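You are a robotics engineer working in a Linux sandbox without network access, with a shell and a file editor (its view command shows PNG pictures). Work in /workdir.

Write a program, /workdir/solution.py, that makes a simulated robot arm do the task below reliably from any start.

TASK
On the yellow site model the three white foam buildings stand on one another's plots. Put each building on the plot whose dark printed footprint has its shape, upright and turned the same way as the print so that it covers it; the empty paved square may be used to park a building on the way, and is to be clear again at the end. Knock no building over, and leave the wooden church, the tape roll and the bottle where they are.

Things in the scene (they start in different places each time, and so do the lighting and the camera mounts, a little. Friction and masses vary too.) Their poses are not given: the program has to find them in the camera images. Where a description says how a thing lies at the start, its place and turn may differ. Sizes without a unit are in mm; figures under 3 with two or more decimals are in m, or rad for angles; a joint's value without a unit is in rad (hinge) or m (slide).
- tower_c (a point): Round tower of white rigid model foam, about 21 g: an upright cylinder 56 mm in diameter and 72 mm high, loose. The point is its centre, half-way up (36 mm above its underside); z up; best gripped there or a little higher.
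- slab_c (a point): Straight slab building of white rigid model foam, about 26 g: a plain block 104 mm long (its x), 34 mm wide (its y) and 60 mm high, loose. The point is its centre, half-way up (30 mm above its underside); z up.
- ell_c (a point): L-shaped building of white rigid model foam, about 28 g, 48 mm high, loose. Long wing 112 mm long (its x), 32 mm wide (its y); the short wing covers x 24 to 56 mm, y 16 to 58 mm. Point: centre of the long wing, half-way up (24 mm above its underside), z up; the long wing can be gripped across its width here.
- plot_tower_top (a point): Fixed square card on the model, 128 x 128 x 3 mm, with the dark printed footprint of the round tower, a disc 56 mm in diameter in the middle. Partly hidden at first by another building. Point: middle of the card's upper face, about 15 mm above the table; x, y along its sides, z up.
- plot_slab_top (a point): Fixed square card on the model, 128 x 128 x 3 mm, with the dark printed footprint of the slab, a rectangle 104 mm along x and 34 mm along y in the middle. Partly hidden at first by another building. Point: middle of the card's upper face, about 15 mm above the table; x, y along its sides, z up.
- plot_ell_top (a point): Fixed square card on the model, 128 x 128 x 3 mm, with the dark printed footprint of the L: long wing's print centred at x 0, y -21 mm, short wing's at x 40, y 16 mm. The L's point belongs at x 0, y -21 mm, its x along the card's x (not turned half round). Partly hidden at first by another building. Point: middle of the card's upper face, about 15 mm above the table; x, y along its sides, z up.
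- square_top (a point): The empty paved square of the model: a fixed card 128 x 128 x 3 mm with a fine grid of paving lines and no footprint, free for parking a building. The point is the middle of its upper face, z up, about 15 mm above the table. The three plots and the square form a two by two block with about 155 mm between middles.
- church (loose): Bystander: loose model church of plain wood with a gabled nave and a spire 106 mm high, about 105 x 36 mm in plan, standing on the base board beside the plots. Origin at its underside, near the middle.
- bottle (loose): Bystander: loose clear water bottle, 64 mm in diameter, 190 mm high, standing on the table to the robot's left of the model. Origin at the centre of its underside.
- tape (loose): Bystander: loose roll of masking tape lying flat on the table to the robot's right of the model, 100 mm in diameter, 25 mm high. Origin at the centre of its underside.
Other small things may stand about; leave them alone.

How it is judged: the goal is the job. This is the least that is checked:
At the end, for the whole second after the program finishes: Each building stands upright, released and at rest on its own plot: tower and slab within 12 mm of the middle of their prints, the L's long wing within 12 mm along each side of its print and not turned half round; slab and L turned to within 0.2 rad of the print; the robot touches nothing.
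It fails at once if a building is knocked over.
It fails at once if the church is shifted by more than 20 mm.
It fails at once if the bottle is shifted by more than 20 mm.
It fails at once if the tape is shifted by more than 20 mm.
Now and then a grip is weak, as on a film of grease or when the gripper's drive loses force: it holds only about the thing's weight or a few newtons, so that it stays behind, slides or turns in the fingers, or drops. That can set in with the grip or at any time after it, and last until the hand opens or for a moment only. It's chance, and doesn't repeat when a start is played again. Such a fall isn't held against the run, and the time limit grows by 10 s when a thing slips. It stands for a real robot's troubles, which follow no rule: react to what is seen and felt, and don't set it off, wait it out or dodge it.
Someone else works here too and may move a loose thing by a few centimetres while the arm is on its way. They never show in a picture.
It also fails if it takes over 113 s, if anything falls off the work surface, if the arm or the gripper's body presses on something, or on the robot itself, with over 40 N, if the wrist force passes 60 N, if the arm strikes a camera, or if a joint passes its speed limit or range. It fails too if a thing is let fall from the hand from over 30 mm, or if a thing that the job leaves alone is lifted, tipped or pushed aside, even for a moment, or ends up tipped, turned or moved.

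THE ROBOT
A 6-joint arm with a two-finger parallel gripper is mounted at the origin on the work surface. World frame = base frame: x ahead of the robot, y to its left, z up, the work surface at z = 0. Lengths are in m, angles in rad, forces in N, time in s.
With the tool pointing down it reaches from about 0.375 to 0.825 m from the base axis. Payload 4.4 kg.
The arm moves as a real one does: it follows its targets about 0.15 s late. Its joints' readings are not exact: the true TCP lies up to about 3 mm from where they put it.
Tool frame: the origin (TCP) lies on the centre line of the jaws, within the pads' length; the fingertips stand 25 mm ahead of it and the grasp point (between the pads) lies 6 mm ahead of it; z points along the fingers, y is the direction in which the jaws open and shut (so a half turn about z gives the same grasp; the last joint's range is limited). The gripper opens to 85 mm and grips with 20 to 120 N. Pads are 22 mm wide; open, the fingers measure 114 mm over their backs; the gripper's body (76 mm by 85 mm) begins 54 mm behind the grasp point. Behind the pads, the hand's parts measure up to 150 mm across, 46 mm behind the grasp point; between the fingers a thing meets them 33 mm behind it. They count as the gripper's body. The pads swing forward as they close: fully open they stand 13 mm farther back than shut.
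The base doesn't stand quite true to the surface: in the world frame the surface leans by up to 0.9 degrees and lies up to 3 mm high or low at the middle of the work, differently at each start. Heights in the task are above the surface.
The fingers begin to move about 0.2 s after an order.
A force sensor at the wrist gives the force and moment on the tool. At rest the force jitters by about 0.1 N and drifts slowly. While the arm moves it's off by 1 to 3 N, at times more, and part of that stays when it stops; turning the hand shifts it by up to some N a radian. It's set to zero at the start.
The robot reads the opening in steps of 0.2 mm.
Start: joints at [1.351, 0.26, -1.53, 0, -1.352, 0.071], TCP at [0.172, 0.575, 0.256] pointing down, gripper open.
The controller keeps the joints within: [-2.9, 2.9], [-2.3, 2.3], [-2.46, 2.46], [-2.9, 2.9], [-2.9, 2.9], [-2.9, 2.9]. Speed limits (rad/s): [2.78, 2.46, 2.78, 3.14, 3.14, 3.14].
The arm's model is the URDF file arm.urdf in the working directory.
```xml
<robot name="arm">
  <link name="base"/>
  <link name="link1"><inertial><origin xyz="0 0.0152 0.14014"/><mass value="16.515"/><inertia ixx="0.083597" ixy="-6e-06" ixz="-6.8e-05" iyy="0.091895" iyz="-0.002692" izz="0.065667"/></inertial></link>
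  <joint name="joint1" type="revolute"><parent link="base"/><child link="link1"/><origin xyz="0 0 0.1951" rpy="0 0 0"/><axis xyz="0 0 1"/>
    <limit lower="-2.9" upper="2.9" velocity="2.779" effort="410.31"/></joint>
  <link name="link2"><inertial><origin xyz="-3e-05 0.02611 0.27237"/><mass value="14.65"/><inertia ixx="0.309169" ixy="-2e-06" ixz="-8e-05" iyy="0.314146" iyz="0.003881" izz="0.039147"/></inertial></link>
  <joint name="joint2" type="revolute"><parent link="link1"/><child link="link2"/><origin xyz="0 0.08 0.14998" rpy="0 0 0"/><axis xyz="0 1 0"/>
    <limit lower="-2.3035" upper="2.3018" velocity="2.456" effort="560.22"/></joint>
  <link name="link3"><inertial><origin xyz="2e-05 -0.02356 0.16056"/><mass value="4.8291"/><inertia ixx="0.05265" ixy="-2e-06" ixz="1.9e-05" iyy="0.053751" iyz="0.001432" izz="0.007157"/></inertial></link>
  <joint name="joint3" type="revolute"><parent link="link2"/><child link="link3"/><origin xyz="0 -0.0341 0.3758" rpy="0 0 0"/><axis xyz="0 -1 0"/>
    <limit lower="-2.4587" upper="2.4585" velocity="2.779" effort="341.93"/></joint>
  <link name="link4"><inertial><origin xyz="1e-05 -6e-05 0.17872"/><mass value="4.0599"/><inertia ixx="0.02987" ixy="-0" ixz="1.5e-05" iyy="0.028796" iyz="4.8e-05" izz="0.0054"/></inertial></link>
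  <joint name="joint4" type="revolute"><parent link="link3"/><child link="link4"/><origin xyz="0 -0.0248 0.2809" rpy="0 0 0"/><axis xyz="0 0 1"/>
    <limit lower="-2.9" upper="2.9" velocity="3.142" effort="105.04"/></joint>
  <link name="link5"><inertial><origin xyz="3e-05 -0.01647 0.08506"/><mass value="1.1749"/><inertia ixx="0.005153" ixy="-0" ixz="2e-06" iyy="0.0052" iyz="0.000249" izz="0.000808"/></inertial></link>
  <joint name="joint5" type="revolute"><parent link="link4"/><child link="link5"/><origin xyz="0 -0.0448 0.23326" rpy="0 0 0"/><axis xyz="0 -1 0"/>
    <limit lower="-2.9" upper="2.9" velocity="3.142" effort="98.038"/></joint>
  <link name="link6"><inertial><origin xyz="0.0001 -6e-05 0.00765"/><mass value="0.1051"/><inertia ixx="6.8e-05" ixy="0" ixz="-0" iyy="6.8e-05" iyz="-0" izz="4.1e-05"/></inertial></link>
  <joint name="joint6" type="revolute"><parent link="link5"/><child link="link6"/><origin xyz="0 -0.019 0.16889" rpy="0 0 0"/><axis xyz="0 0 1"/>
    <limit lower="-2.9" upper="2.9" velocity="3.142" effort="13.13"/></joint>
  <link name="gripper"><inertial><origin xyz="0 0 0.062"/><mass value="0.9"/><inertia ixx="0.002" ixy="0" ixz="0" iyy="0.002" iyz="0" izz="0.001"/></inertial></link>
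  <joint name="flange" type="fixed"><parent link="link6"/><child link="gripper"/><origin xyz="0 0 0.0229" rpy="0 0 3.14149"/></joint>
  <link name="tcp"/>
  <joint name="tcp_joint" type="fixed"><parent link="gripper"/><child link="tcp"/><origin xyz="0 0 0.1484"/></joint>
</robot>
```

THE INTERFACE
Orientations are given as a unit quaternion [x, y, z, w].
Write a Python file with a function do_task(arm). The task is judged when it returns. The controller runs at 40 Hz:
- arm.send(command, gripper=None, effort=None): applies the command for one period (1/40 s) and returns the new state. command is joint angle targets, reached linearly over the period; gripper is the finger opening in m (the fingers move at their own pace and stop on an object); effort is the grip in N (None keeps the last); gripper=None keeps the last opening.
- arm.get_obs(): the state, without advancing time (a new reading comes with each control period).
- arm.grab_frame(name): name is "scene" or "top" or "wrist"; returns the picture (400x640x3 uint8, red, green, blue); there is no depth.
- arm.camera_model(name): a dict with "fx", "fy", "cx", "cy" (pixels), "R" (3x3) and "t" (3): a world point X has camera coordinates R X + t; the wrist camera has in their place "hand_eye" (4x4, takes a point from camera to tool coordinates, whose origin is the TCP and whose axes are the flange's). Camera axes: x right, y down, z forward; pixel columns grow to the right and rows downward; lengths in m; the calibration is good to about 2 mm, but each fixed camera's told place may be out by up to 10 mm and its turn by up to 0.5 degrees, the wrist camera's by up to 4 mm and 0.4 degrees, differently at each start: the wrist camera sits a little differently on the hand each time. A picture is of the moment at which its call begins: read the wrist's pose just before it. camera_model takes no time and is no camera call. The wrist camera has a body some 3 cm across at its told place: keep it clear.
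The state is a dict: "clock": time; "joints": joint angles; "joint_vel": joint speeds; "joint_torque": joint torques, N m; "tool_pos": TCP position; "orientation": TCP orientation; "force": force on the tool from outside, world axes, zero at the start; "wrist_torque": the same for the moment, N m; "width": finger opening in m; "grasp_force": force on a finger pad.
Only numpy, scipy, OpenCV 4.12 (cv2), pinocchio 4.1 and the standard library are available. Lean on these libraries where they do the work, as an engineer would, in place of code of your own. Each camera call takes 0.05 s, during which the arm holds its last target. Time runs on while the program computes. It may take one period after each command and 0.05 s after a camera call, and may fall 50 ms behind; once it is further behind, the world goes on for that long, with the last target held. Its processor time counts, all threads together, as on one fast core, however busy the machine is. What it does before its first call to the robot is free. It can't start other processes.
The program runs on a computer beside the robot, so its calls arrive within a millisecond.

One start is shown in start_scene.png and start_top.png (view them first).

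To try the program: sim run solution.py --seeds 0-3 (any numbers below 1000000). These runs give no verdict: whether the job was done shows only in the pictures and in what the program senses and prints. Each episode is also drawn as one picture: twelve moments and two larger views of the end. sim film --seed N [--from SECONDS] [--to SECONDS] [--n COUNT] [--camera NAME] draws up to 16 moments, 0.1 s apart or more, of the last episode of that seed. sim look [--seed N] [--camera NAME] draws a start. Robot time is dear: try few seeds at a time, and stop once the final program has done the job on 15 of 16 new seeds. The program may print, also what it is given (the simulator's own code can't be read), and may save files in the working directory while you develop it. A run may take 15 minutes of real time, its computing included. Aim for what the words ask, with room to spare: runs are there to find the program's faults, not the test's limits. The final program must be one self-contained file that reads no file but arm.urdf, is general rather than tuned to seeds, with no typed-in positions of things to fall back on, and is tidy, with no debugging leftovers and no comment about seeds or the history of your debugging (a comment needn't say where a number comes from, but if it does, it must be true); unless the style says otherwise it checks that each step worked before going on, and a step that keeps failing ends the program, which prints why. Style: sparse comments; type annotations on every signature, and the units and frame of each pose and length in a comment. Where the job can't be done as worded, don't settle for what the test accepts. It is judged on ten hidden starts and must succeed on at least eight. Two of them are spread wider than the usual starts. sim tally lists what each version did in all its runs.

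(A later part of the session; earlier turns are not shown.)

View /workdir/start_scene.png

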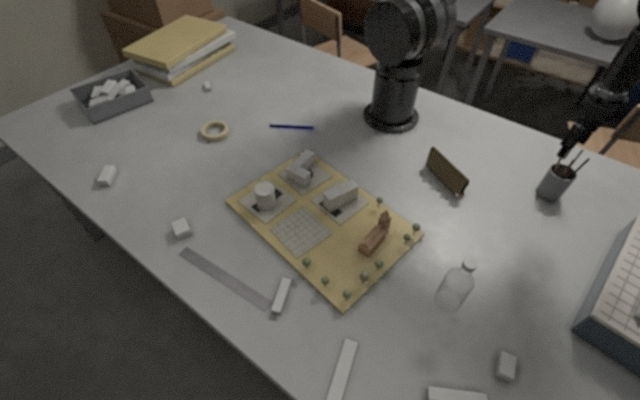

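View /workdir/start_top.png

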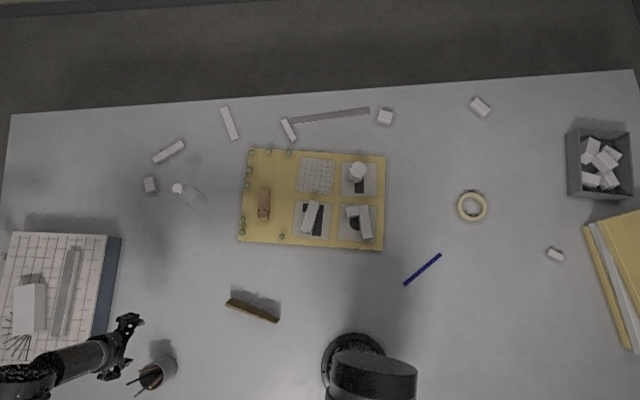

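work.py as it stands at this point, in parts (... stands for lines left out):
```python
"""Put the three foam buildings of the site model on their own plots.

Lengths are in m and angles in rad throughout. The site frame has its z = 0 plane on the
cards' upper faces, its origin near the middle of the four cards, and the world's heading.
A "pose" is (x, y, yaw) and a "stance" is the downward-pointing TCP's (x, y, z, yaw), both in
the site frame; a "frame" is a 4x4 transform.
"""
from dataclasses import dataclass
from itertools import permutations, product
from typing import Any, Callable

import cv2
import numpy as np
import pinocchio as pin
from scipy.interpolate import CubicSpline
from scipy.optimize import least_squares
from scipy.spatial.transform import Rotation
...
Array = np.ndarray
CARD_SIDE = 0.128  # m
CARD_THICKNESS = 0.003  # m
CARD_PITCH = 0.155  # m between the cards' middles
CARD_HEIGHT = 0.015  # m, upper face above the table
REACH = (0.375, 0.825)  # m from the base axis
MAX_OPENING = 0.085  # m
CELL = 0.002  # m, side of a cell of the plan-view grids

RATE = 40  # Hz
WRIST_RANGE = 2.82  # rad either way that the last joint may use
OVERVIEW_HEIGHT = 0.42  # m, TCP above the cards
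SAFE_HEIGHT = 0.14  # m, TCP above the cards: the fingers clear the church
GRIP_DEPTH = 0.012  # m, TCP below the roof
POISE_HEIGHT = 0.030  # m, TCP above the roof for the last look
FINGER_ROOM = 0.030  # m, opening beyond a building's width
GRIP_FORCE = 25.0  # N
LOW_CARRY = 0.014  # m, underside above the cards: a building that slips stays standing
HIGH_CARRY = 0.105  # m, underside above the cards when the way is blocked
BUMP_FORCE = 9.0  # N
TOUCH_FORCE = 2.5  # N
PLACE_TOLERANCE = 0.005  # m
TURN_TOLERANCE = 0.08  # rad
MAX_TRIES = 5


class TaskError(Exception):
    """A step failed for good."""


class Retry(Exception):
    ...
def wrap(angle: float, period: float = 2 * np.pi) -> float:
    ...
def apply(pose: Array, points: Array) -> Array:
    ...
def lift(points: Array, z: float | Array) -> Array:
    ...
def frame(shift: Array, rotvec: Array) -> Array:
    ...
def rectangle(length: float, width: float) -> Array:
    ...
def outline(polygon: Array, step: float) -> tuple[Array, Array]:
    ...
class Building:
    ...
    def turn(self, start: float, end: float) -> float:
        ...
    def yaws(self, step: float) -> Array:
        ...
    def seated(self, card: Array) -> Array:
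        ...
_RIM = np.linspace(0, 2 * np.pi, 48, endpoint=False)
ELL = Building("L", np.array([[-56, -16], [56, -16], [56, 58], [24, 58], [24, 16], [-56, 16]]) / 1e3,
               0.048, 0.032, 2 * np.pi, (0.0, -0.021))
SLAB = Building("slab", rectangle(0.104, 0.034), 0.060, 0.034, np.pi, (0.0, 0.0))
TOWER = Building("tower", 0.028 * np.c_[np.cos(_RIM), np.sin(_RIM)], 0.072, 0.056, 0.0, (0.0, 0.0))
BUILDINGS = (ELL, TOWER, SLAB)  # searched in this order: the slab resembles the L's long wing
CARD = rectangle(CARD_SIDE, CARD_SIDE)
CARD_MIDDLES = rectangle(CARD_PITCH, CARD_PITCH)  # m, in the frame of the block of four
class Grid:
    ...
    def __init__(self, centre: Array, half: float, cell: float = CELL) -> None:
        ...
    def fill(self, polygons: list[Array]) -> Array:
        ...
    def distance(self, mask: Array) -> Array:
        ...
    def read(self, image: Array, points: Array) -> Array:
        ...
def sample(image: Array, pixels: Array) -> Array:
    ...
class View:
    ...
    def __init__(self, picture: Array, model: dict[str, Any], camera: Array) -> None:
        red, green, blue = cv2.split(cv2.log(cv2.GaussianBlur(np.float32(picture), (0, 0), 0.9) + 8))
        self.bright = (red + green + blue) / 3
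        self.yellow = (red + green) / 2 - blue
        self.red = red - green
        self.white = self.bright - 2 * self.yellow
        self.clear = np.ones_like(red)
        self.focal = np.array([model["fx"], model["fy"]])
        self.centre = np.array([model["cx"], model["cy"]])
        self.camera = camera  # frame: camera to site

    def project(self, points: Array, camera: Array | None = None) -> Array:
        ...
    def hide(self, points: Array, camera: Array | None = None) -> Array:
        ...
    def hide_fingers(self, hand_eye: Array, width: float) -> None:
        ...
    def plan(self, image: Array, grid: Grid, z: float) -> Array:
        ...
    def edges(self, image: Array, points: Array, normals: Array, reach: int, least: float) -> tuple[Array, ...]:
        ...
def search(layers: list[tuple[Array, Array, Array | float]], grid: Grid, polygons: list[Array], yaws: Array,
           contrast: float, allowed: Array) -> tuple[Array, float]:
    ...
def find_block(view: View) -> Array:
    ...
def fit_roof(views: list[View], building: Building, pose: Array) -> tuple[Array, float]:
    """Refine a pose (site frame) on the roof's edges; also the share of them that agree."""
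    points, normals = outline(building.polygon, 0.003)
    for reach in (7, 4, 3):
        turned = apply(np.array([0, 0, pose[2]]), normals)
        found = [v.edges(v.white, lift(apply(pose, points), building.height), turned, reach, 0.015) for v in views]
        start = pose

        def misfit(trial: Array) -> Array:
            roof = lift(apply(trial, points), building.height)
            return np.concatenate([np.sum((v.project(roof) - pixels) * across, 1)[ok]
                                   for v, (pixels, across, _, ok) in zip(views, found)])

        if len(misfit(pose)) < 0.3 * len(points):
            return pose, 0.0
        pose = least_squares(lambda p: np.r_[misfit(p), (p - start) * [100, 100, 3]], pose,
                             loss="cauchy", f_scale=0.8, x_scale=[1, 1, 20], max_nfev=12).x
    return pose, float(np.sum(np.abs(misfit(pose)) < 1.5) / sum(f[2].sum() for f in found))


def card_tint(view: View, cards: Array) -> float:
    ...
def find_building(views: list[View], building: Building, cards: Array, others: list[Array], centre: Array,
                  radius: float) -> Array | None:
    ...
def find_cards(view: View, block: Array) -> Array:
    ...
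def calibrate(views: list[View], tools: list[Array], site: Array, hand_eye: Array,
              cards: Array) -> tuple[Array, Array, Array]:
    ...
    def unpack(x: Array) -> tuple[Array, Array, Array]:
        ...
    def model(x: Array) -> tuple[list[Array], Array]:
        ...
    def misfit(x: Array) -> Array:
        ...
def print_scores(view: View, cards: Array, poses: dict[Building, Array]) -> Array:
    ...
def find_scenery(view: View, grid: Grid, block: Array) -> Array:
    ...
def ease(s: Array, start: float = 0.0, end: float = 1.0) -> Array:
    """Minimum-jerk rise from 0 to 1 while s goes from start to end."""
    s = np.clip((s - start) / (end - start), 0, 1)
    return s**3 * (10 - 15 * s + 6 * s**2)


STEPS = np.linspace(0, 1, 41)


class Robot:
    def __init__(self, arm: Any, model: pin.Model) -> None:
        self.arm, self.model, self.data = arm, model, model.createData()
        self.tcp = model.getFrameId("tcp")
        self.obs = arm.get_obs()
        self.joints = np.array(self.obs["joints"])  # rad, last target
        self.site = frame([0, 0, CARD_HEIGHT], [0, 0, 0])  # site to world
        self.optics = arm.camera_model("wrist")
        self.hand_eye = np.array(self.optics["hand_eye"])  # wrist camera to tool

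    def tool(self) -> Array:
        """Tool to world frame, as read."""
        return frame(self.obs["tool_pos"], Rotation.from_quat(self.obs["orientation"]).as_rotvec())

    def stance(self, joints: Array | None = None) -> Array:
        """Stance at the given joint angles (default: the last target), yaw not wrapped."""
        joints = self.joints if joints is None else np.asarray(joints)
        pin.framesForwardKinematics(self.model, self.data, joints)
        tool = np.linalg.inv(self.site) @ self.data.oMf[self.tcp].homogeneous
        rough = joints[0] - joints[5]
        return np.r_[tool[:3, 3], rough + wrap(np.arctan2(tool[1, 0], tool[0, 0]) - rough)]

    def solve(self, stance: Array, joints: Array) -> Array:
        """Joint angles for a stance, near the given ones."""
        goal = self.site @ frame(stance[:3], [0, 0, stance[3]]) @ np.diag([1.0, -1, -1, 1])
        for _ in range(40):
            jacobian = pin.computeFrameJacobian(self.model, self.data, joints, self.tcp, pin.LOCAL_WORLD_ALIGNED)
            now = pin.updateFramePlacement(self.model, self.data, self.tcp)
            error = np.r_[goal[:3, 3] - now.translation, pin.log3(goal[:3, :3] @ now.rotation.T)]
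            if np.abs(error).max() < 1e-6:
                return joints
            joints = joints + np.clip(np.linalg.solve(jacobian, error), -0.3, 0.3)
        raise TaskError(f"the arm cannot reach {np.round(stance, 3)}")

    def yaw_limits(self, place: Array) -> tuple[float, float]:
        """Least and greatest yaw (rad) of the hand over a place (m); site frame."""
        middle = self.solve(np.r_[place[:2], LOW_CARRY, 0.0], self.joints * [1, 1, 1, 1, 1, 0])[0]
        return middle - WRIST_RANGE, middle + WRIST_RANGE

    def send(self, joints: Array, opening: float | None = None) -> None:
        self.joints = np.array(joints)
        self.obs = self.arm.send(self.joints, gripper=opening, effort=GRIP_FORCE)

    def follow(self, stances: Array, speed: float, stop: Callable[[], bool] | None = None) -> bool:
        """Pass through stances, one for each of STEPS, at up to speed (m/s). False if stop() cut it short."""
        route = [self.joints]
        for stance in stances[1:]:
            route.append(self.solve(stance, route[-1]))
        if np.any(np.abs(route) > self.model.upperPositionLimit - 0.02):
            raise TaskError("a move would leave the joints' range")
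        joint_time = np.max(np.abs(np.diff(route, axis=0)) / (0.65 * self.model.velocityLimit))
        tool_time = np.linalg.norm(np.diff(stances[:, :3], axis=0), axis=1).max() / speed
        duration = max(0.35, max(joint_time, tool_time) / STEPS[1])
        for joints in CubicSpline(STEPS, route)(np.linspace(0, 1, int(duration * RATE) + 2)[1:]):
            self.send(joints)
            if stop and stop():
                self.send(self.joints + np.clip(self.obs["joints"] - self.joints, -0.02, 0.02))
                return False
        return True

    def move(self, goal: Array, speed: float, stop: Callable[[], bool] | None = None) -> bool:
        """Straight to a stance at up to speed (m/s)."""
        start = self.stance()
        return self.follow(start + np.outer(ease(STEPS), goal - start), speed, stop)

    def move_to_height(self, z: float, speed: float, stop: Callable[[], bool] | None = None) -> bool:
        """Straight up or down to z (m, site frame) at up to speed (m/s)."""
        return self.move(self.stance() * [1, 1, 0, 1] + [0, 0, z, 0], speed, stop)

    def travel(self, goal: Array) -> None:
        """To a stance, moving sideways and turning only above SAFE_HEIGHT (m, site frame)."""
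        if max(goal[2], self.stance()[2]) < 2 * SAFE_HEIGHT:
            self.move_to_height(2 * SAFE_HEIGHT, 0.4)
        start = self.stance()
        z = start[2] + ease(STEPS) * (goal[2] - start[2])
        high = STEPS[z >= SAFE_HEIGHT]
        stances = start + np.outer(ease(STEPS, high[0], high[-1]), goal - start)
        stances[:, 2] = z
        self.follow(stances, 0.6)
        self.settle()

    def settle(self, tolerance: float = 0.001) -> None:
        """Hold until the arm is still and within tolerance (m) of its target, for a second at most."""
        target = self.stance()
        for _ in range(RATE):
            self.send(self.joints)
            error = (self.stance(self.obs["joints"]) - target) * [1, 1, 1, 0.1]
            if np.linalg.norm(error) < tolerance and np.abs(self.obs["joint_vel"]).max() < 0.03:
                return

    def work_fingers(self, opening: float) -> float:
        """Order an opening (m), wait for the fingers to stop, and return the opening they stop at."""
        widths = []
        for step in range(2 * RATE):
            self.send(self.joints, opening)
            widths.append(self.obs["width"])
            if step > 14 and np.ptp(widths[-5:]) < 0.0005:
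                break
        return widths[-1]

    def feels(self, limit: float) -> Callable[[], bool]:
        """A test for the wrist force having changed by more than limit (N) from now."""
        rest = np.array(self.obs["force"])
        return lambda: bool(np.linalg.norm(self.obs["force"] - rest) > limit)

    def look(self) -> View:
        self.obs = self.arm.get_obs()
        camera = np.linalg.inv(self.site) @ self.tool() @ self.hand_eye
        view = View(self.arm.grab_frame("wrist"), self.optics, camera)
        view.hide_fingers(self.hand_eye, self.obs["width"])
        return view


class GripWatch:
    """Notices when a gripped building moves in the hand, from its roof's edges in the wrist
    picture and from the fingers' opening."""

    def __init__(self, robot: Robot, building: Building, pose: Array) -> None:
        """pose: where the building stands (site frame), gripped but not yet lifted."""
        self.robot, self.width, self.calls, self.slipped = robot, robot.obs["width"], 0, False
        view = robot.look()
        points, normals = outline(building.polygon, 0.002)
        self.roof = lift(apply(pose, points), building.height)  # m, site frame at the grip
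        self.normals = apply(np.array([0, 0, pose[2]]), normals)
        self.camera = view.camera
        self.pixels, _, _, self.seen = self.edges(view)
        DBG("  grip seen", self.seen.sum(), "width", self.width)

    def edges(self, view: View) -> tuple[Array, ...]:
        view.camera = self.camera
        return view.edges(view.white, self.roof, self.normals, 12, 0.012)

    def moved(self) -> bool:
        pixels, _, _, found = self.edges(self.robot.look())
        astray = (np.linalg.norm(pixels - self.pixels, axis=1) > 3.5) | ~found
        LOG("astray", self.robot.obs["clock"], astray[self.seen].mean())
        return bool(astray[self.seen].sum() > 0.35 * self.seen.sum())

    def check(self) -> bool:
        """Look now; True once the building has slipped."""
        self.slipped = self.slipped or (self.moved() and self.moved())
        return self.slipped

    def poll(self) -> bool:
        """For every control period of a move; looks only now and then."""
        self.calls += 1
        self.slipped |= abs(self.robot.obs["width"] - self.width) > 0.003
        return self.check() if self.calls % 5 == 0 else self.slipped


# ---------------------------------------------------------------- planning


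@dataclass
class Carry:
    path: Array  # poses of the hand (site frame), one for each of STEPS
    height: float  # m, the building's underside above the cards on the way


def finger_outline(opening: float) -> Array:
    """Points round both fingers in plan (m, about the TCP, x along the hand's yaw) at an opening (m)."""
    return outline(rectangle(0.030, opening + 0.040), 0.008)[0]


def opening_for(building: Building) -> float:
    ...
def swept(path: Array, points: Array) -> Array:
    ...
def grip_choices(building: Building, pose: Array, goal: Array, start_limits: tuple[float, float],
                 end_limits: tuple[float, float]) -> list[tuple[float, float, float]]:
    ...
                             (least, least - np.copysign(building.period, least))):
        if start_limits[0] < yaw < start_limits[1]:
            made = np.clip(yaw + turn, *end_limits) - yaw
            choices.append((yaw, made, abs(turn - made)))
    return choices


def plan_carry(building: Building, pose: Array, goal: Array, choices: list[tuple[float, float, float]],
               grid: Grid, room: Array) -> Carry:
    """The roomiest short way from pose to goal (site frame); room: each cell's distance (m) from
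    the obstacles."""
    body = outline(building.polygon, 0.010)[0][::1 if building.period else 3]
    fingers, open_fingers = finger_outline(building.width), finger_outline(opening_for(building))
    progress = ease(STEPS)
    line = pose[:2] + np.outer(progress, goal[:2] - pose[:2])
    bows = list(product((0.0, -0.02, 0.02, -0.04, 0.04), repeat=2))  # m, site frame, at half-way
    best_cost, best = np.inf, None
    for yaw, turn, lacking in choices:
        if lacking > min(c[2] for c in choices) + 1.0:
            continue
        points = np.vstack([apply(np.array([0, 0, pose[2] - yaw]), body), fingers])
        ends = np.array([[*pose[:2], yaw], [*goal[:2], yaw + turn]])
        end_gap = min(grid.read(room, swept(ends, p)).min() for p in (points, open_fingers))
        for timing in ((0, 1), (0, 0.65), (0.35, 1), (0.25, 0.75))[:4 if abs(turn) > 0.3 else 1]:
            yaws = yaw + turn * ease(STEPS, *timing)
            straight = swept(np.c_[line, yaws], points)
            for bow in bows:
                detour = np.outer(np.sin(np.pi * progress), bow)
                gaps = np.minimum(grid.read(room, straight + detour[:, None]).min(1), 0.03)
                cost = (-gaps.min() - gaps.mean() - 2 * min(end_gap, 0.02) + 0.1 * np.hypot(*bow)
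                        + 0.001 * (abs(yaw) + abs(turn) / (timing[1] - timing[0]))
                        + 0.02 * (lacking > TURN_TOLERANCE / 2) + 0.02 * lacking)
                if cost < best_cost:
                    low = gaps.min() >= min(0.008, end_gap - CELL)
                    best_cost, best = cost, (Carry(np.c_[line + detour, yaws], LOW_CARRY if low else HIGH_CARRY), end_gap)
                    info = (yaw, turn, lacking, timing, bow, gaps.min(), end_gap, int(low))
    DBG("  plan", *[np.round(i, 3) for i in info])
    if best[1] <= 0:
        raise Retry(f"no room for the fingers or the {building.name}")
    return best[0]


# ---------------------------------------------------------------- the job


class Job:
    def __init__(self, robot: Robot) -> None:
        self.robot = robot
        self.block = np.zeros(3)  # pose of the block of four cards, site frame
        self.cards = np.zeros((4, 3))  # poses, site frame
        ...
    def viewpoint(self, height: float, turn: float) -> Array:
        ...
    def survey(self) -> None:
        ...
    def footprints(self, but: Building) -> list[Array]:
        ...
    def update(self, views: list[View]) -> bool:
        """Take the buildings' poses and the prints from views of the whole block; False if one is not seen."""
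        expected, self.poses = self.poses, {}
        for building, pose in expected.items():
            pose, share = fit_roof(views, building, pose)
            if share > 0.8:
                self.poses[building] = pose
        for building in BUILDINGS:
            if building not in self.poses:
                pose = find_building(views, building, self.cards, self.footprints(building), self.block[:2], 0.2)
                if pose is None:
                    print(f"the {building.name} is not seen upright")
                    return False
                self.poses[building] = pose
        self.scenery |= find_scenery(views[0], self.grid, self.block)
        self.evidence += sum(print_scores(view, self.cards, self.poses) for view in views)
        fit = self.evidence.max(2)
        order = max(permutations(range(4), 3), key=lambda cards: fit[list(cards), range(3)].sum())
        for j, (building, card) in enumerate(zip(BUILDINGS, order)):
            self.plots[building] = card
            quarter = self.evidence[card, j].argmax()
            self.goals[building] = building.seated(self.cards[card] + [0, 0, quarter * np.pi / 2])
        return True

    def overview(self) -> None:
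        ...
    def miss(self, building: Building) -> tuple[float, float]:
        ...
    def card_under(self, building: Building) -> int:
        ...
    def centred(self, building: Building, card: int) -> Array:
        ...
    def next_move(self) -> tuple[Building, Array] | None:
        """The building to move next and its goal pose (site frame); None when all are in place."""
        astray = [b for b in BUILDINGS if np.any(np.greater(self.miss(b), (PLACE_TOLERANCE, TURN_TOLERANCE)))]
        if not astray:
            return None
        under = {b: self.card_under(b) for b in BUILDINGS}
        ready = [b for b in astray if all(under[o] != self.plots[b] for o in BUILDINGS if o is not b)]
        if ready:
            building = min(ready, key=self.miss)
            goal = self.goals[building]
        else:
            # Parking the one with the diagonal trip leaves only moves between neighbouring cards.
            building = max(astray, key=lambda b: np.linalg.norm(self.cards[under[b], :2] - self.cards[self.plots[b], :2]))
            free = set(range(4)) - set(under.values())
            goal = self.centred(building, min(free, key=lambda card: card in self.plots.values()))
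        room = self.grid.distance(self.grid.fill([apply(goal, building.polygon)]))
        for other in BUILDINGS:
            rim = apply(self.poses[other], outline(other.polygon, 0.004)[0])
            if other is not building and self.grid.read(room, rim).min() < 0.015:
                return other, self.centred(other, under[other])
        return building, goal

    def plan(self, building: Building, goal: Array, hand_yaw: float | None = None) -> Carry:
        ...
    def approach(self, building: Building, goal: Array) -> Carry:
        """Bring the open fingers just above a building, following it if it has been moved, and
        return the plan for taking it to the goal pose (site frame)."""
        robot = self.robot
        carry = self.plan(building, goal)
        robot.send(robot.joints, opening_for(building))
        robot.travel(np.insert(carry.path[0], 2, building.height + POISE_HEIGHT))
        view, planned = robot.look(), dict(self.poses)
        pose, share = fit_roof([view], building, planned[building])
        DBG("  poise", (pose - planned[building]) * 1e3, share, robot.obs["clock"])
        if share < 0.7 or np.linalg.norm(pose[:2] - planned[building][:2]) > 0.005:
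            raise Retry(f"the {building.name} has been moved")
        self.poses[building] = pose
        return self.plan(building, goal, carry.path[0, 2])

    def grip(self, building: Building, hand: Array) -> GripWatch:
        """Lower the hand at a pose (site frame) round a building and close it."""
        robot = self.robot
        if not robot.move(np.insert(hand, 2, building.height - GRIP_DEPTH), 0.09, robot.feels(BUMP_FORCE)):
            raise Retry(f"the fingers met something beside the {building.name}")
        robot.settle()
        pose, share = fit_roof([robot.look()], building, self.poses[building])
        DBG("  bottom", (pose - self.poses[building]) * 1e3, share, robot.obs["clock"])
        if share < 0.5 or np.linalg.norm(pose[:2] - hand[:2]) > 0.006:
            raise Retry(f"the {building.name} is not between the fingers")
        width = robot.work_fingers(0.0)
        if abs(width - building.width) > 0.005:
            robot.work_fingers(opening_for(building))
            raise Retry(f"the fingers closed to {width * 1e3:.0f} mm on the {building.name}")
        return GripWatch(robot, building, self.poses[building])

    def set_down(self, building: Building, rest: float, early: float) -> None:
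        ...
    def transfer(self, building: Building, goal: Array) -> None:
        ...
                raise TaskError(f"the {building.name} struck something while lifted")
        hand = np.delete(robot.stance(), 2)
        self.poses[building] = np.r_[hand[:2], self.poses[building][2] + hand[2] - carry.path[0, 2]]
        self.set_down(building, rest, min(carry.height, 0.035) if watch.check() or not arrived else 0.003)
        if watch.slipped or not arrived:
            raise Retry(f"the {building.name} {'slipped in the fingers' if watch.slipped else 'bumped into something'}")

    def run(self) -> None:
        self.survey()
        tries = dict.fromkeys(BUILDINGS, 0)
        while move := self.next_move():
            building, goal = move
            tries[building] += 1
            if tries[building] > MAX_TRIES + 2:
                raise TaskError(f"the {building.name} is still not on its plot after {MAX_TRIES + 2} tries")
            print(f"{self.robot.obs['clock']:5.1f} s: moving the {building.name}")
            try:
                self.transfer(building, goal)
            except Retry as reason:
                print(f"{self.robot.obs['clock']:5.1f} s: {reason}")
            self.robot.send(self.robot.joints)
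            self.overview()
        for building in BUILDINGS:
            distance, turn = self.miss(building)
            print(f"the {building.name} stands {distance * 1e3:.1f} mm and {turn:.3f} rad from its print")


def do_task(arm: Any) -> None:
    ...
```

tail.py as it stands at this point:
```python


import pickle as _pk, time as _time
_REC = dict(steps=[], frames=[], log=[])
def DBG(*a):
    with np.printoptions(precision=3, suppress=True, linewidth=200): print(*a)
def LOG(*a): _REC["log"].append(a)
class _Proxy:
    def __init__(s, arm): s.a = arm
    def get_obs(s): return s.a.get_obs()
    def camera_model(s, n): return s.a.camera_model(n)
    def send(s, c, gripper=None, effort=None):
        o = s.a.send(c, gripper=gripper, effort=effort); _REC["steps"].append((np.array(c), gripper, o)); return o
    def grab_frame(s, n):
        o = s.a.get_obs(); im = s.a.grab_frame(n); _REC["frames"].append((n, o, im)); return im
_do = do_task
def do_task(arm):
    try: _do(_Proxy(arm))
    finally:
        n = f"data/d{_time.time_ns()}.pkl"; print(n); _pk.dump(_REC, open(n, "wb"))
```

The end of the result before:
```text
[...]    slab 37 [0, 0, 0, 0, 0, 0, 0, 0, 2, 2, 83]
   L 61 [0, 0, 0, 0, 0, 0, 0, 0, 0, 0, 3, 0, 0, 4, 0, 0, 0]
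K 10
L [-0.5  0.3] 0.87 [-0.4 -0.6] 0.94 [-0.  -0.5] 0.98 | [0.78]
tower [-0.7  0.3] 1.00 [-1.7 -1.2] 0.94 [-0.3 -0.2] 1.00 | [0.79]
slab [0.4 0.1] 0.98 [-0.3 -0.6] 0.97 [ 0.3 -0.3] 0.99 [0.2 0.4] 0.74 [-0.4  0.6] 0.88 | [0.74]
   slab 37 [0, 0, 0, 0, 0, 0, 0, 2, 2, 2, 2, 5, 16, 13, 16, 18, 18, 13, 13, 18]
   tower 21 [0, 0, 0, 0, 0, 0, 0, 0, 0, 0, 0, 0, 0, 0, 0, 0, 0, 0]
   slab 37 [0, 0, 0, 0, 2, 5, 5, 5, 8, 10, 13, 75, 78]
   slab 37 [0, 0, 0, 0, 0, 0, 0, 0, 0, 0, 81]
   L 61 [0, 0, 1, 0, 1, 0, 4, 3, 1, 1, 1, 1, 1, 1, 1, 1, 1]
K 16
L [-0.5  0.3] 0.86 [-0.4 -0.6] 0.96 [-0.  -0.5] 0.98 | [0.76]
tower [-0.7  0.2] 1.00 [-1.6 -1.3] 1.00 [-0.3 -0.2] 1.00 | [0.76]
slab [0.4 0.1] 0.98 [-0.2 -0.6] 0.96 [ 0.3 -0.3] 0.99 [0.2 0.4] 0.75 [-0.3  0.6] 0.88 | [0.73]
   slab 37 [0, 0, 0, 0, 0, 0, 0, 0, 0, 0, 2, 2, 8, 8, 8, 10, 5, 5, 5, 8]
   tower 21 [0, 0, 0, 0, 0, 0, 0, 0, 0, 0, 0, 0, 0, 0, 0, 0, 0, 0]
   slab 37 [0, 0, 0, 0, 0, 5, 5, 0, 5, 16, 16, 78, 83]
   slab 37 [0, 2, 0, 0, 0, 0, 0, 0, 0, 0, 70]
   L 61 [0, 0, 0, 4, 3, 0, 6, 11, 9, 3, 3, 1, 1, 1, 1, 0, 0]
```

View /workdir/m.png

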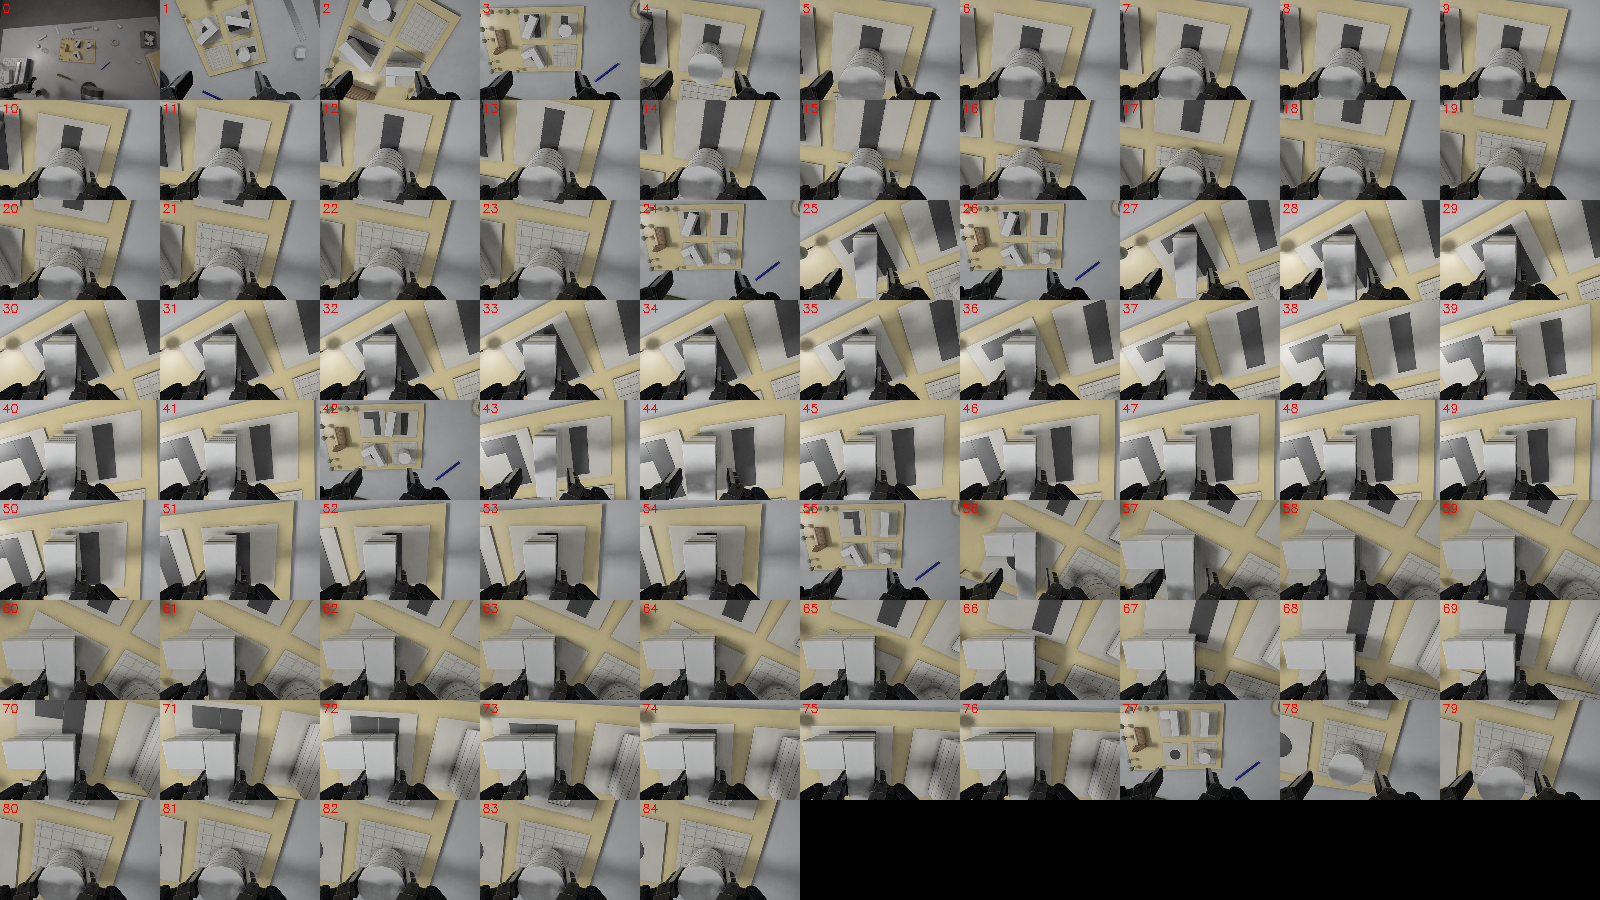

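```bash
cd /workdir; python3 - <<'E'
s=open('work.py').read()
def rep(a,b):
    global s
    assert s.count(a)==1,(s.count(a),a); s=s.replace(a,b)
def between(a,b,new):
    global s
    i=s.index(a);j=s.index(b,i);s=s[:i]+new+s[j:]
rep("self.bright - 2 * self.yellow","self.bright / 2 - 3 * self.yellow")
rep("FINGER_ROOM = 0.030  # m, opening beyond a building's width\nGRIP_FORCE = 25.0","FINGER_ROOMS = (0.029, 0.012)  # m, opening beyond a building's width: usual, and in tight places\nGRIP_FORCE = 20.0")
rep("LOW_CARRY = 0.014","LOW_CARRY = 0.012")
rep("BUMP_FORCE = 9.0  # N\nTOUCH_FORCE = 2.5  # N\n","RELEASE_GAP = 0.0025  # m, underside above the card: the arm is too stiff to press it down\nBUMP_FORCE = 7.0  # N\n")
rep("MAX_TRIES = 5","MAX_TRIES = 7  # moves of any one building")
between("    points, normals = outline(building.polygon, 0.003)\n    for reach","        start = pose\n",'''    points, normals = outline(building.polygon, 0.003)
    roof_centre = np.r_[pose[:2], building.height]
    scale = max(1.0, views[0].focal[0] * 0.0006 / np.linalg.norm(views[0].camera[:3, 3] - roof_centre))
    for reach in (round(7 * scale), round(4 * scale), round(3 * scale)):
        turned = apply(np.array([0, 0, pose[2]]), normals)
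        found = [v.edges(v.white, lift(apply(pose, points), building.height), turned, reach, 0.012) for v in views]
''')
rep('''np.sum((v.project(roof) - pixels) * across, 1)[ok]
''','''np.sum((v.project(roof) - pixels) * across, 1)[ok] / scale
''')
rep('''max_nfev=12).x
''','''max_nfev=12).x
        pose[2] *= building.period > 0
''')
between("    def follow(","        route = [self.joints]",'''    def follow(self, stances: Array, speed: float, stop: Callable[[], bool] | None = None,
               opening: float | None = None) -> bool:
        """Pass through stances, one for each of STEPS, at up to speed (m/s), ordering an opening (m)
        half-way. False if stop() cut it short."""
''')
between("        for joints in CubicSpline","        return True\n\n    def move(",'''        targets = CubicSpline(STEPS, route)(np.linspace(0, 1, int(duration * RATE) + 2))
        for step in range(1, len(targets)):
            self.send(targets[step], opening if step > len(targets) / 2 else None)
            if stop and stop():
                for back in (2, 4):  # to about where the lagging arm is
                    self.send(targets[max(step - back, 0)])
                return False
''')
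rep('''    def travel(self, goal: Array) -> None:
        """To a stance, moving sideways and turning only above SAFE_HEIGHT (m, site frame)."""''','''    def travel(self, goal: Array, opening: float = MAX_OPENING) -> None:
        """To a stance and an opening (m), moving sideways and turning only above SAFE_HEIGHT."""''')
rep("self.follow(stances, 0.6)","self.follow(stances, 0.55, opening=opening)")
rep('''    def settle(self, tolerance: float = 0.001) -> None:
        """Hold until the arm is still and within tolerance (m) of its target, for a second at most."""''','''    def settle(self, tolerance: float = 0.003) -> None:
        """Hold until the arm is still and within tolerance (m) of its target, for a second at most."""''')
rep('''above the cards on the way
''','''above the cards on the way
    opening: float  # m, of the fingers before the grip and after it
''')
between("def finger_outline","def swept",'''def finger_plan(opening: float) -> Array:
    """Polygon round both fingers (m, about the TCP, x along the hand's yaw) at an opening (m)."""
    return rectangle(0.030, opening + 0.040)


''')
between("def plan_carry","# ---------------------------------------------------------------- the job",'''def plan_carry(building: Building, pose: Array, goal: Array, choices: list[tuple[float, float, float]],
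               grid: Grid, room: Array) -> Carry:
    """The roomiest short way from pose to goal (site frame); room: each cell's distance (m) from
    the obstacles."""
    body = outline(building.polygon, 0.006)[0]
    shut, wide, narrow = (outline(finger_plan(building.width + r), 0.008)[0] for r in (0.0, *FINGER_ROOMS))
    progress = ease(STEPS)
    line = pose[:2] + np.outer(progress, goal[:2] - pose[:2])
    bows = list(product((0.0, -0.02, 0.02, -0.04, 0.04), repeat=2))  # m, site frame, at half-way
    best_cost, best = np.inf, None
    for yaw, turn, lacking in choices:
        points = np.vstack([apply(np.array([0, 0, pose[2] - yaw]), body), shut])
        ends = np.array([[*pose[:2], yaw], [*goal[:2], yaw + turn]])
        shut_gap, wide_gap, narrow_gap = (grid.read(room, swept(ends, p)).min() for p in (points, wide, narrow))
        if narrow_gap < -CELL or lacking > min(c[2] for c in choices) + 1.0:
            continue
        opening = building.width + FINGER_ROOMS[0 if wide_gap > 0.008 else 1]
        grip_cost = (-2 * min(shut_gap, wide_gap, 0.02) + 0.001 * abs(yaw)
                     + 0.02 * (lacking > TURN_TOLERANCE / 2) + 0.02 * lacking)
        for timing in ((0, 1), (0, 0.65), (0.35, 1), (0.25, 0.75))[:4 if abs(turn) > 0.3 else 1]:
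            yaws = yaw + turn * ease(STEPS, *timing)
            straight = swept(np.c_[line, yaws], points)
            for bow in bows:
                detour = np.outer(np.sin(np.pi * progress), bow)
                gaps = np.minimum(grid.read(room, straight + detour[:, None]).min(1), 0.03)
                cost = (grip_cost - gaps.min() - gaps.mean() + 0.1 * np.hypot(*bow)
                        + 0.002 * abs(turn) / (timing[1] - timing[0]))
                if cost < best_cost:
                    height = LOW_CARRY if gaps.min() >= min(0.006, shut_gap - CELL) else HIGH_CARRY
                    best_cost, best = cost, Carry(np.c_[line + detour, yaws], height, opening)
                    info = (yaw, turn, lacking, timing, bow, gaps.min(), wide_gap, height, opening)
    if best is None:
        raise Retry(f"there is no room for the fingers beside the {building.name}")
    DBG("  plan", *[np.round(i, 3) for i in info])
    return best


''')
between("        room = self.grid.distance(self.grid.fill([apply(goal","        return building, goal\n",'''        return self.clearing_move(building, goal) or (building, goal)

    def clearing_move(self, building: Building, goal: Array) -> tuple[Building, Array] | None:
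        """If another building is in the way of gripping this one or of standing it at the goal pose
        (site frame), that building and its pose in the middle of its card."""
        needed = [apply(goal, building.polygon * 1.2)]
        if building.period:
            needed += [apply(p, finger_plan(building.width + FINGER_ROOMS[1])) for p in (self.poses[building], goal)]
        needed = self.grid.fill(needed)
        for other in BUILDINGS:
            if other is not building and np.any(needed & self.grid.fill([apply(self.poses[other], other.polygon)])):
                return other, self.centred(other, self.card_under(other))
        return None
''')
rep("        return None\n        return building, goal\n","        return None\n")
rep('''        robot.send(robot.joints, opening_for(building))
        robot.travel(np.insert(carry.path[0], 2, building.height + POISE_HEIGHT))
        view, planned = robot.look(), dict(self.poses)
        pose, share = fit_roof([view], building, planned[building])
        DBG("  poise", (pose - planned[building]) * 1e3, share, robot.obs["clock"])
        if share < 0.7 or np.linalg.norm(pose[:2] - planned[building][:2]) > 0.005:
            raise Retry(f"the {building.name} has been moved")
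        self.poses[building] = pose
        return self.plan(building, goal, carry.path[0, 2])
''','''        robot.travel(np.insert(carry.path[0], 2, building.height + POISE_HEIGHT), carry.opening)
        pose, share = fit_roof([robot.look()], building, self.poses[building])
        DBG("  poise", (pose - self.poses[building]) * 1e3, share, robot.obs["clock"])
        if share < 0.7 or np.linalg.norm(pose[:2] - self.poses[building][:2]) > 0.005:
            raise Retry(f"the {building.name} has been moved")
        self.poses[building] = pose
        return replace(self.plan(building, goal, carry.path[0, 2]), opening=carry.opening)
''')
rep("import dataclass\n","import dataclass, replace\n")
rep('''just above a building, following it if it has been moved, and
        return the plan''','''just above a building, check that it is still there, and
        return the plan''')
between("    def grip(self","    def run(self)",'''    def grip(self, building: Building, carry: Carry) -> GripWatch:
        """Lower the hand round a building and close it."""
        robot, hand = self.robot, carry.path[0]
        if not robot.move(np.insert(hand, 2, building.height - GRIP_DEPTH), 0.09, robot.feels(BUMP_FORCE)):
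            raise Retry(f"the fingers met something beside the {building.name}")
        robot.settle(0.002)
        pose, share = fit_roof([robot.look()], building, self.poses[building])
        DBG("  bottom", (pose - self.poses[building]) * 1e3, share, robot.obs["clock"])
        if share < 0.55 or np.linalg.norm(pose[:2] - hand[:2]) > 0.006:
            raise Retry(f"the {building.name} is not between the fingers")
        width = robot.work_fingers(0.0)
        if abs(width - building.width) > 0.005:
            robot.work_fingers(carry.opening)
            raise Retry(f"the fingers closed to {width * 1e3:.0f} mm on the {building.name}")
        return GripWatch(robot, building, self.poses[building])

    def bear(self, carry: Carry, watch: GripWatch, rest: float) -> bool:
        """Take the gripped building along the path, ending LOW_CARRY above the cards; rest is the
        TCP's height (m, site frame) when it stands. False after a slip or a bump."""
        robot = self.robot
        robot.move_to_height(rest + LOW_CARRY, 0.05)
        robot.settle()
        if watch.check():
            return False
        bumped = robot.feels(BUMP_FORCE)
        stances = np.insert(carry.path, 2, rest + carry.height, axis=1)
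        if carry.height == LOW_CARRY:
            arrived = robot.follow(stances, 0.14, lambda: bumped() or watch.poll())
        else:
            # Above other things there is nowhere to let go before the end.
            robot.move(stances[0], 0.15)
            if not robot.follow(stances, 0.2, bumped):
                raise TaskError("the lifted building struck something")
            robot.move_to_height(rest + 4 * LOW_CARRY, 0.15, bumped)
            arrived = robot.move_to_height(rest + LOW_CARRY, 0.012 if watch.check() else 0.06, bumped)
        robot.settle(0.002)
        return arrived and not watch.check()

    def transfer(self, building: Building, goal: Array) -> None:
        """Take a building to a goal pose (site frame); after a slip or a bump, leave it on the way."""
        robot = self.robot
        carry = self.approach(building, goal)
        watch = self.grip(building, carry)
        rest = robot.stance(robot.obs["joints"])[2]
        pose, card = self.poses[building], self.cards[self.card_under(building)]
        # One that stood partly off its card may hang lower by the card's thickness.
        off_card = np.abs(apply(np.array([0, 0, -card[2]]), pose[:2] - card[:2])).max() > 0.045
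        arrived = self.bear(carry, watch, rest)
        if arrived:
            robot.move_to_height(rest + RELEASE_GAP + off_card * CARD_THICKNESS, 0.03, robot.feels(BUMP_FORCE))
        robot.work_fingers(carry.opening)
        DBG("  release", (robot.stance(robot.obs["joints"])[2] - rest) * 1e3, robot.obs["clock"])
        hand = robot.stance()
        self.poses[building] = np.r_[hand[:2], pose[2] + hand[3] - carry.path[0, 2]]
        if not arrived:
            raise Retry(f"the {building.name} {'slipped in the fingers' if watch.slipped else 'met something'}")

''')
s=s.replace("MAX_TRIES + 2","MAX_TRIES")
rep("            self.robot.send(self.robot.joints)\n","")
open('work.py','w').write(s)
t=open('tail.py').read()
t=t.replace('_REC["frames"].append((n, o, im))','_REC["frames"].append((n, o, im))').replace('''        n = f"data''','''        _REC["frames"]=[(a,b,cv2.imencode(".jpg",c,[1,97,cv2.IMWRITE_JPEG_SAMPLING_FACTOR,cv2.IMWRITE_JPEG_SAMPLING_FACTOR_444])[1]) for a,b,c in _REC["frames"]]
        print("astray", " ".join(str(int(l[2]*100)) for l in _REC["log"] if l[2]>.12))
        n = f"data''')
open('tail.py','w').write(t)
E
rm data/d1799219801*; cat work.py tail.py > dev.py; sim run dev.py --seeds 1,3,5
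```

```text
seed 1: ran (73.33 s, 2.12 s of it while the program computed)
  peaks (forces smoothed over 0.04 s; joint_speed as a share of its limit): {'wrist_N': 8.42, 'joint_speed': 0.64}
  printed:
    card [ 0.098 -0.069  0.175] 0.7269309163093567
    card [0.069 0.082 0.145] 0.7602443099021912
    card [-0.082  0.051  0.175] 0.6584151983261108
    card [-0.055 -0.1    0.175] 0.6292275786399841
    calib mm/mrad [ 2.51  -2.805  7.686  3.734 -2.201  0.087 -0.13   1.627 -0.008] med 0.11288819950467363 in 0.9899280575539569 695
    L [-0.05  -0.089  3.801] 0.7527894377708435 0.9516129032258065
    tower [ 0.099 -0.084 -0.   ] 0.7740660905838013 1.0
    slab [-0.076  0.044  0.733] 0.7509719133377075 0.9836956521739131
      6.5 s: moving the slab
      plan 0.733 -0.544 0.0 [0 1] [0. 0.] 0.03 0.052 0.012 0.063
      poise [-0.149  0.684  2.354] 0.9347826086956522 9.475
      plan 0.735 -0.546 0.0 [0 1] [0. 0.] 0.03 0.052 0.012 0.063
      bottom [-0.472  0.114 -7.637] 0.92 10.475
      grip seen 37 width 0.033735
      release 2.852690267921634 15.775
     17.3 s: moving the L
      plan -2.482 2.658 0.0 [0 1] [ 0.   -0.02] 0.03 0.085 0.012 0.061
      poise [-2.126 -0.091  1.992] 0.9298245614035088 20.925
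      plan -2.48 2.656 0.0 [0 1] [ 0.   -0.02] 0.03 0.085 0.012 0.061
      bottom [-0.386  0.101 -2.003] 0.9193548387096774 21.925
      grip seen 49 width 0.031832
      release 12.581256689398197 26.0
     26.0 s: the L slipped in the fingers
     28.1 s: moving the L
      plan -1.062 1.237 0.0 [0 1] [0. 0.] 0.03 0.079 0.012 0.061
      poise [-1.473 -0.547 -3.685] 0.8947368421052632 30.075
      plan -1.066 1.241 0.0 [0 1] [0. 0.] 0.03 0.081 0.012 0.061
      bottom [ 0.534  0.683 -1.708] 0.7377049180327869 31.1
      grip seen 50 width 0.031832
      release 12.259716807296414 34.65
     34.6 s: the L slipped in the fingers
     36.3 s: moving the L
      plan -0.365 0.54 0.0 [0.   0.65] [0. 0.] 0.03 0.065 0.012 0.061
      poise [-0.808 -0.844  4.117] 0.9824561403508771 37.9
      plan -0.361 0.536 0.0 [0.   0.65] [0. 0.] 0.03 0.067 0.012 0.061
      bottom [0.494 0.659 9.13 ] 0.7868852459016393 38.9
      grip seen 51 width 0.031832
      release 5.278761533866007 42.2
     44.0 s: moving the tower
      plan 0.119 0.0 0.0 [0 1] [0. 0.] 0.03 0.052 0.012 0.085
      poise [ 0.44  -1.307  0.   ] 0.7291666666666666 45.325
      plan 0.117 0.0 0.0 [0 1] [0. 0.] 0.03 0.052 0.012 0.085
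      bottom [-0.005 -0.03   0.   ] 0.5172413793103449 46.7
     46.7 s: the tower is not between the fingers
     48.2 s: moving the tower
      plan 0.119 0.0 0.0 [0 1] [0. 0.] 0.03 0.052 0.012 0.085
      poise [ 0.403 -1.197  0.   ] 0.7916666666666666 49.6333
      plan 0.117 0.0 0.0 [0 1] [0. 0.] 0.03 0.052 0.012 0.085
      bottom [ 0.197 -0.301  0.   ] 0.27586206896551724 51.0583
     51.1 s: the tower is not between the fingers
     52.6 s: moving the tower
      plan 0.119 0.0 0.0 [0 1] [0. 0.] 0.03 0.052 0.012 0.085
      poise [ 0.453 -1.213  0.   ] 0.7916666666666666 53.9917
      plan 0.117 0.0 0.0 [0 1] [0. 0.] 0.03 0.052 0.012 0.085
      bottom [-0.897 -0.418 -0.   ] 0.6551724137931034 55.1167
      grip seen 20 width 0.055533
      release 1.5987053295705989 60.4667
     62.1 s: moving the slab
      plan 0.21 -0.021 0.0 [0 1] [0. 0.] 0.03 0.072 0.012 0.063
      poise [ 0.856 -0.049 -2.658] 0.967391304347826 63.5417
      plan 0.208 -0.019 0.0 [0 1] [0. 0.] 0.03 0.072 0.012 0.063
      bottom [ -0.638   0.482 -18.683] 0.7872340425531915 64.9417
      grip seen 37 width 0.033735
      release 2.624142090033213 70.2417
    the L stands 0.8 mm and 0.006 rad from its print
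    the tower stands 1.3 mm and 0.000 rad from its print
    the slab stands 0.9 mm and 0.001 rad from its print
    astray 20 42 42 38 34 30 36 32 32 24 46 36 13 13 20 15 15 13
    data/d1799220042873702973.pkl
seed 3: ran (65.83 s, 1.93 s of it while the program computed)
  peaks (forces smoothed over 0.04 s; joint_speed as a share of its limit): {'wrist_N': 8.77, 'joint_speed': 0.64}
  printed:
    card [ 0.08  -0.065 -0.035] 0.6234391331672668
    card [0.075 0.09  0.115] 0.7444193363189697
    card [-0.076  0.079 -0.005] 0.7557289600372314
    card [-0.075 -0.072  0.025] 0.7121639847755432
    calib mm/mrad [  0.576   1.289 -17.741   0.594  -0.183   0.072  -0.042   3.235  -0.111] med 0.09267131037332453 in 0.9900568181818182 704
    L [ 0.075 -0.087  3.104] 0.7643331289291382 0.848
    tower [-0.067 -0.064 -0.   ] 0.7446423172950745 0.9791666666666666
    slab [0.074 0.09  0.357] 0.7989158630371094 0.9782608695652174
      7.0 s: moving the slab
      plan 0.357 -0.318 0.0 [0 1] [0. 0.] 0.03 0.062 0.012 0.063
      poise [0.328 0.387 1.708] 0.8804347826086957 9.8083
      plan 0.359 -0.32 0.0 [0 1] [0. 0.] 0.03 0.062 0.012 0.063
      bottom [-0.062  0.011 -1.048] 0.9411764705882353 10.8083
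      grip seen 37 width 0.033735
      release 1.518111193434285 16.0583
     17.8 s: moving the L
      plan -0.038 -2.699 0.297 [0 1] [0. 0.] 0.03 0.066 0.012 0.061
      poise [-0.212 -1.45  -3.799] 0.8860759493670886 19.2583
      plan -0.042 -2.695 0.297 [0 1] [0. 0.] 0.03 0.064 0.012 0.061
      bottom [0.071 0.827 1.886] 0.8113207547169812 20.6833
      grip seen 40 width 0.031832
      release 1.4979974381135532 27.0083
     31.5 s: moving the L
      plan 0.405 -0.297 0.0 [0 1] [0. 0.] 0.03 0.073 0.012 0.061
      poise [ 0.164  0.385 -3.041] 0.84 32.9333
      plan 0.402 -0.294 0.0 [0 1] [0. 0.] 0.03 0.074 0.012 0.061
      bottom [-0.102 -0.07  -2.457] 0.7605633802816901 34.3333
      grip seen 59 width 0.031832
      release 13.038772514816014 36.1833
     36.2 s: the L slipped in the fingers
     37.6 s: moving the L
      plan 0.384 -0.276 0.0 [0 1] [0. 0.] 0.03 0.071 0.012 0.061
      poise [ 0.147  0.323 -1.453] 0.816 39.1083
      plan 0.382 -0.275 0.0 [0 1] [0. 0.] 0.03 0.071 0.012 0.061
      bottom [-0.019  0.749 11.062] 0.6268656716417911 40.5083
      grip seen 59 width 0.031832
      release 2.3408681048733353 43.7083
     45.2 s: moving the tower
      plan 0.081 0.0 0.0 [0 1] [0. 0.] 0.03 0.054 0.012 0.085
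      poise [-0.413 -0.721  0.   ] 0.8333333333333334 46.8583
      plan 0.079 0.0 0.0 [0 1] [0. 0.] 0.03 0.054 0.012 0.085
      bottom [ 0.214 -0.019  0.   ] 0.7272727272727273 47.8583
      grip seen 20 width 0.055533
      release 2.788551636482714 53.1333
     54.6 s: moving the slab
      plan 0.038 0.0 0.0 [0 1] [0. 0.] 0.03 0.073 0.012 0.063
      poise [-0.799  0.145  0.315] 0.75 56.2333
      plan 0.039 0.0 0.0 [0 1] [0. 0.] 0.03 0.072 0.012 0.063
      bottom [0.171 0.094 6.937] 0.9433962264150944 57.2333
      grip seen 37 width 0.033735
      release 2.753441448761017 62.5583
    the L stands 1.2 mm and 0.008 rad from its print
    the tower stands 3.3 mm and 0.000 rad from its print
    the slab stands 2.7 mm and 0.000 rad from its print
    astray 20 42 35 15 25 25 20 20 12 20 20 20 20 40 38
    data/d1799220037024490192.pkl
seed 5: ran (51.7 s, 2.08 s of it while the program computed)
  peaks (forces smoothed over 0.04 s; joint_speed as a share of its limit): {'wrist_N': 9.28, 'joint_speed': 0.64}
  printed:
    card [ 0.081 -0.079 -0.165] 0.7717089653015137
    card [ 0.093  0.071 -0.165] 0.7512604594230652
    card [-0.063  0.089 -0.135] 0.7154519557952881
    card [-0.075 -0.071 -0.045] 0.6716588735580444
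    calib mm/mrad [ 0.298 13.433 -5.306  0.127  2.173  0.253 -2.21   0.083 -0.18 ] med 0.1169756451264211 in 0.9913793103448276 696
    L [0.087 0.044 6.033] 0.8181823492050171 0.896
    tower [-0.061  0.097  0.   ] 0.7889495491981506 0.9270833333333334
    slab [-0.083 -0.066  2.53 ] 0.7806345224380493 1.0
      6.6 s: moving the L
      plan -0.25 0.218 0.0 [0 1] [0. 0.] 0.03 0.068 0.012 0.061
      poise [-0.703 -0.408 -4.174] 0.856 9.4083
      plan -0.254 0.222 0.0 [0 1] [0. 0.] 0.03 0.068 0.012 0.061
      bottom [ 0.065 -0.247  5.218] 0.6805555555555556 10.8583
      grip seen 61 width 0.031832
      release 1.549927257522246 16.0083
    tower [-0.061  0.097  0.   ] 0.7869992852210999 0.7916666666666666
     17.5 s: moving the tower
      plan -0.023 0.0 0.0 [0 1] [0. 0.] 0.03 0.05 0.012 0.085
      poise [-1.174  0.031 -0.   ] 0.6666666666666666 19.125
     19.1 s: the tower has been moved
    tower [-0.061  0.097 -0.   ] 0.7812619805335999 0.7916666666666666
     20.6 s: moving the tower
      plan -0.023 0.0 0.0 [0 1] [0. 0.] 0.03 0.05 0.012 0.085
      poise [-1.189  0.04   0.   ] 0.7083333333333334 22.2667
      plan -0.022 0.0 0.0 [0 1] [0. 0.] 0.03 0.05 0.012 0.085
      bottom [0.183 0.167 0.   ] 0.7941176470588235 23.2667
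      grip seen 23 width 0.055533
      release 2.8399038303549977 28.6417
     30.1 s: moving the slab
      plan -0.611 0.48 0.0 [0 1] [0. 0.] 0.03 0.066 0.012 0.063
      poise [-0.923 -0.942 -7.241] 0.9782608695652174 31.7917
      plan -0.618 0.487 0.0 [0 1] [0. 0.] 0.03 0.066 0.012 0.063
      bottom [-0.153 -0.008 -2.397] 0.9811320754716981 32.7917
      grip seen 39 width 0.033735
      release 2.7292381092074436 38.1417
     40.0 s: moving the L
      plan -0.023 -0.01 0.0 [0 1] [0. 0.] 0.03 0.06 0.012 0.061
      poise [-0.017 -1.159 -3.419] 0.712 41.5417
      plan -0.026 -0.006 0.0 [0 1] [0. 0.] 0.03 0.06 0.012 0.061
      bottom [0.226 1.186 8.306] 0.704225352112676 42.9667
      grip seen 63 width 0.031832
      release 1.4776735220890236 48.4167
    the L stands 1.2 mm and 0.008 rad from its print
    the tower stands 3.8 mm and 0.000 rad from its print
    the slab stands 2.9 mm and 0.011 rad from its print
    astray 16 18 18 18 18 19 21 18 18 13 14 21 21 21 21 17 13 13 13 13 13 13 13 13 17 21 21 17 13 14 14
    data/d1799220026826571739.pkl
seed 1 drawn, picture: /workdir/pics/film_12_1.png
seed 3 drawn, picture: /workdir/pics/film_12_3.png
seed 5 drawn, picture: /workdir/pics/film_12_5.png
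3 run
```

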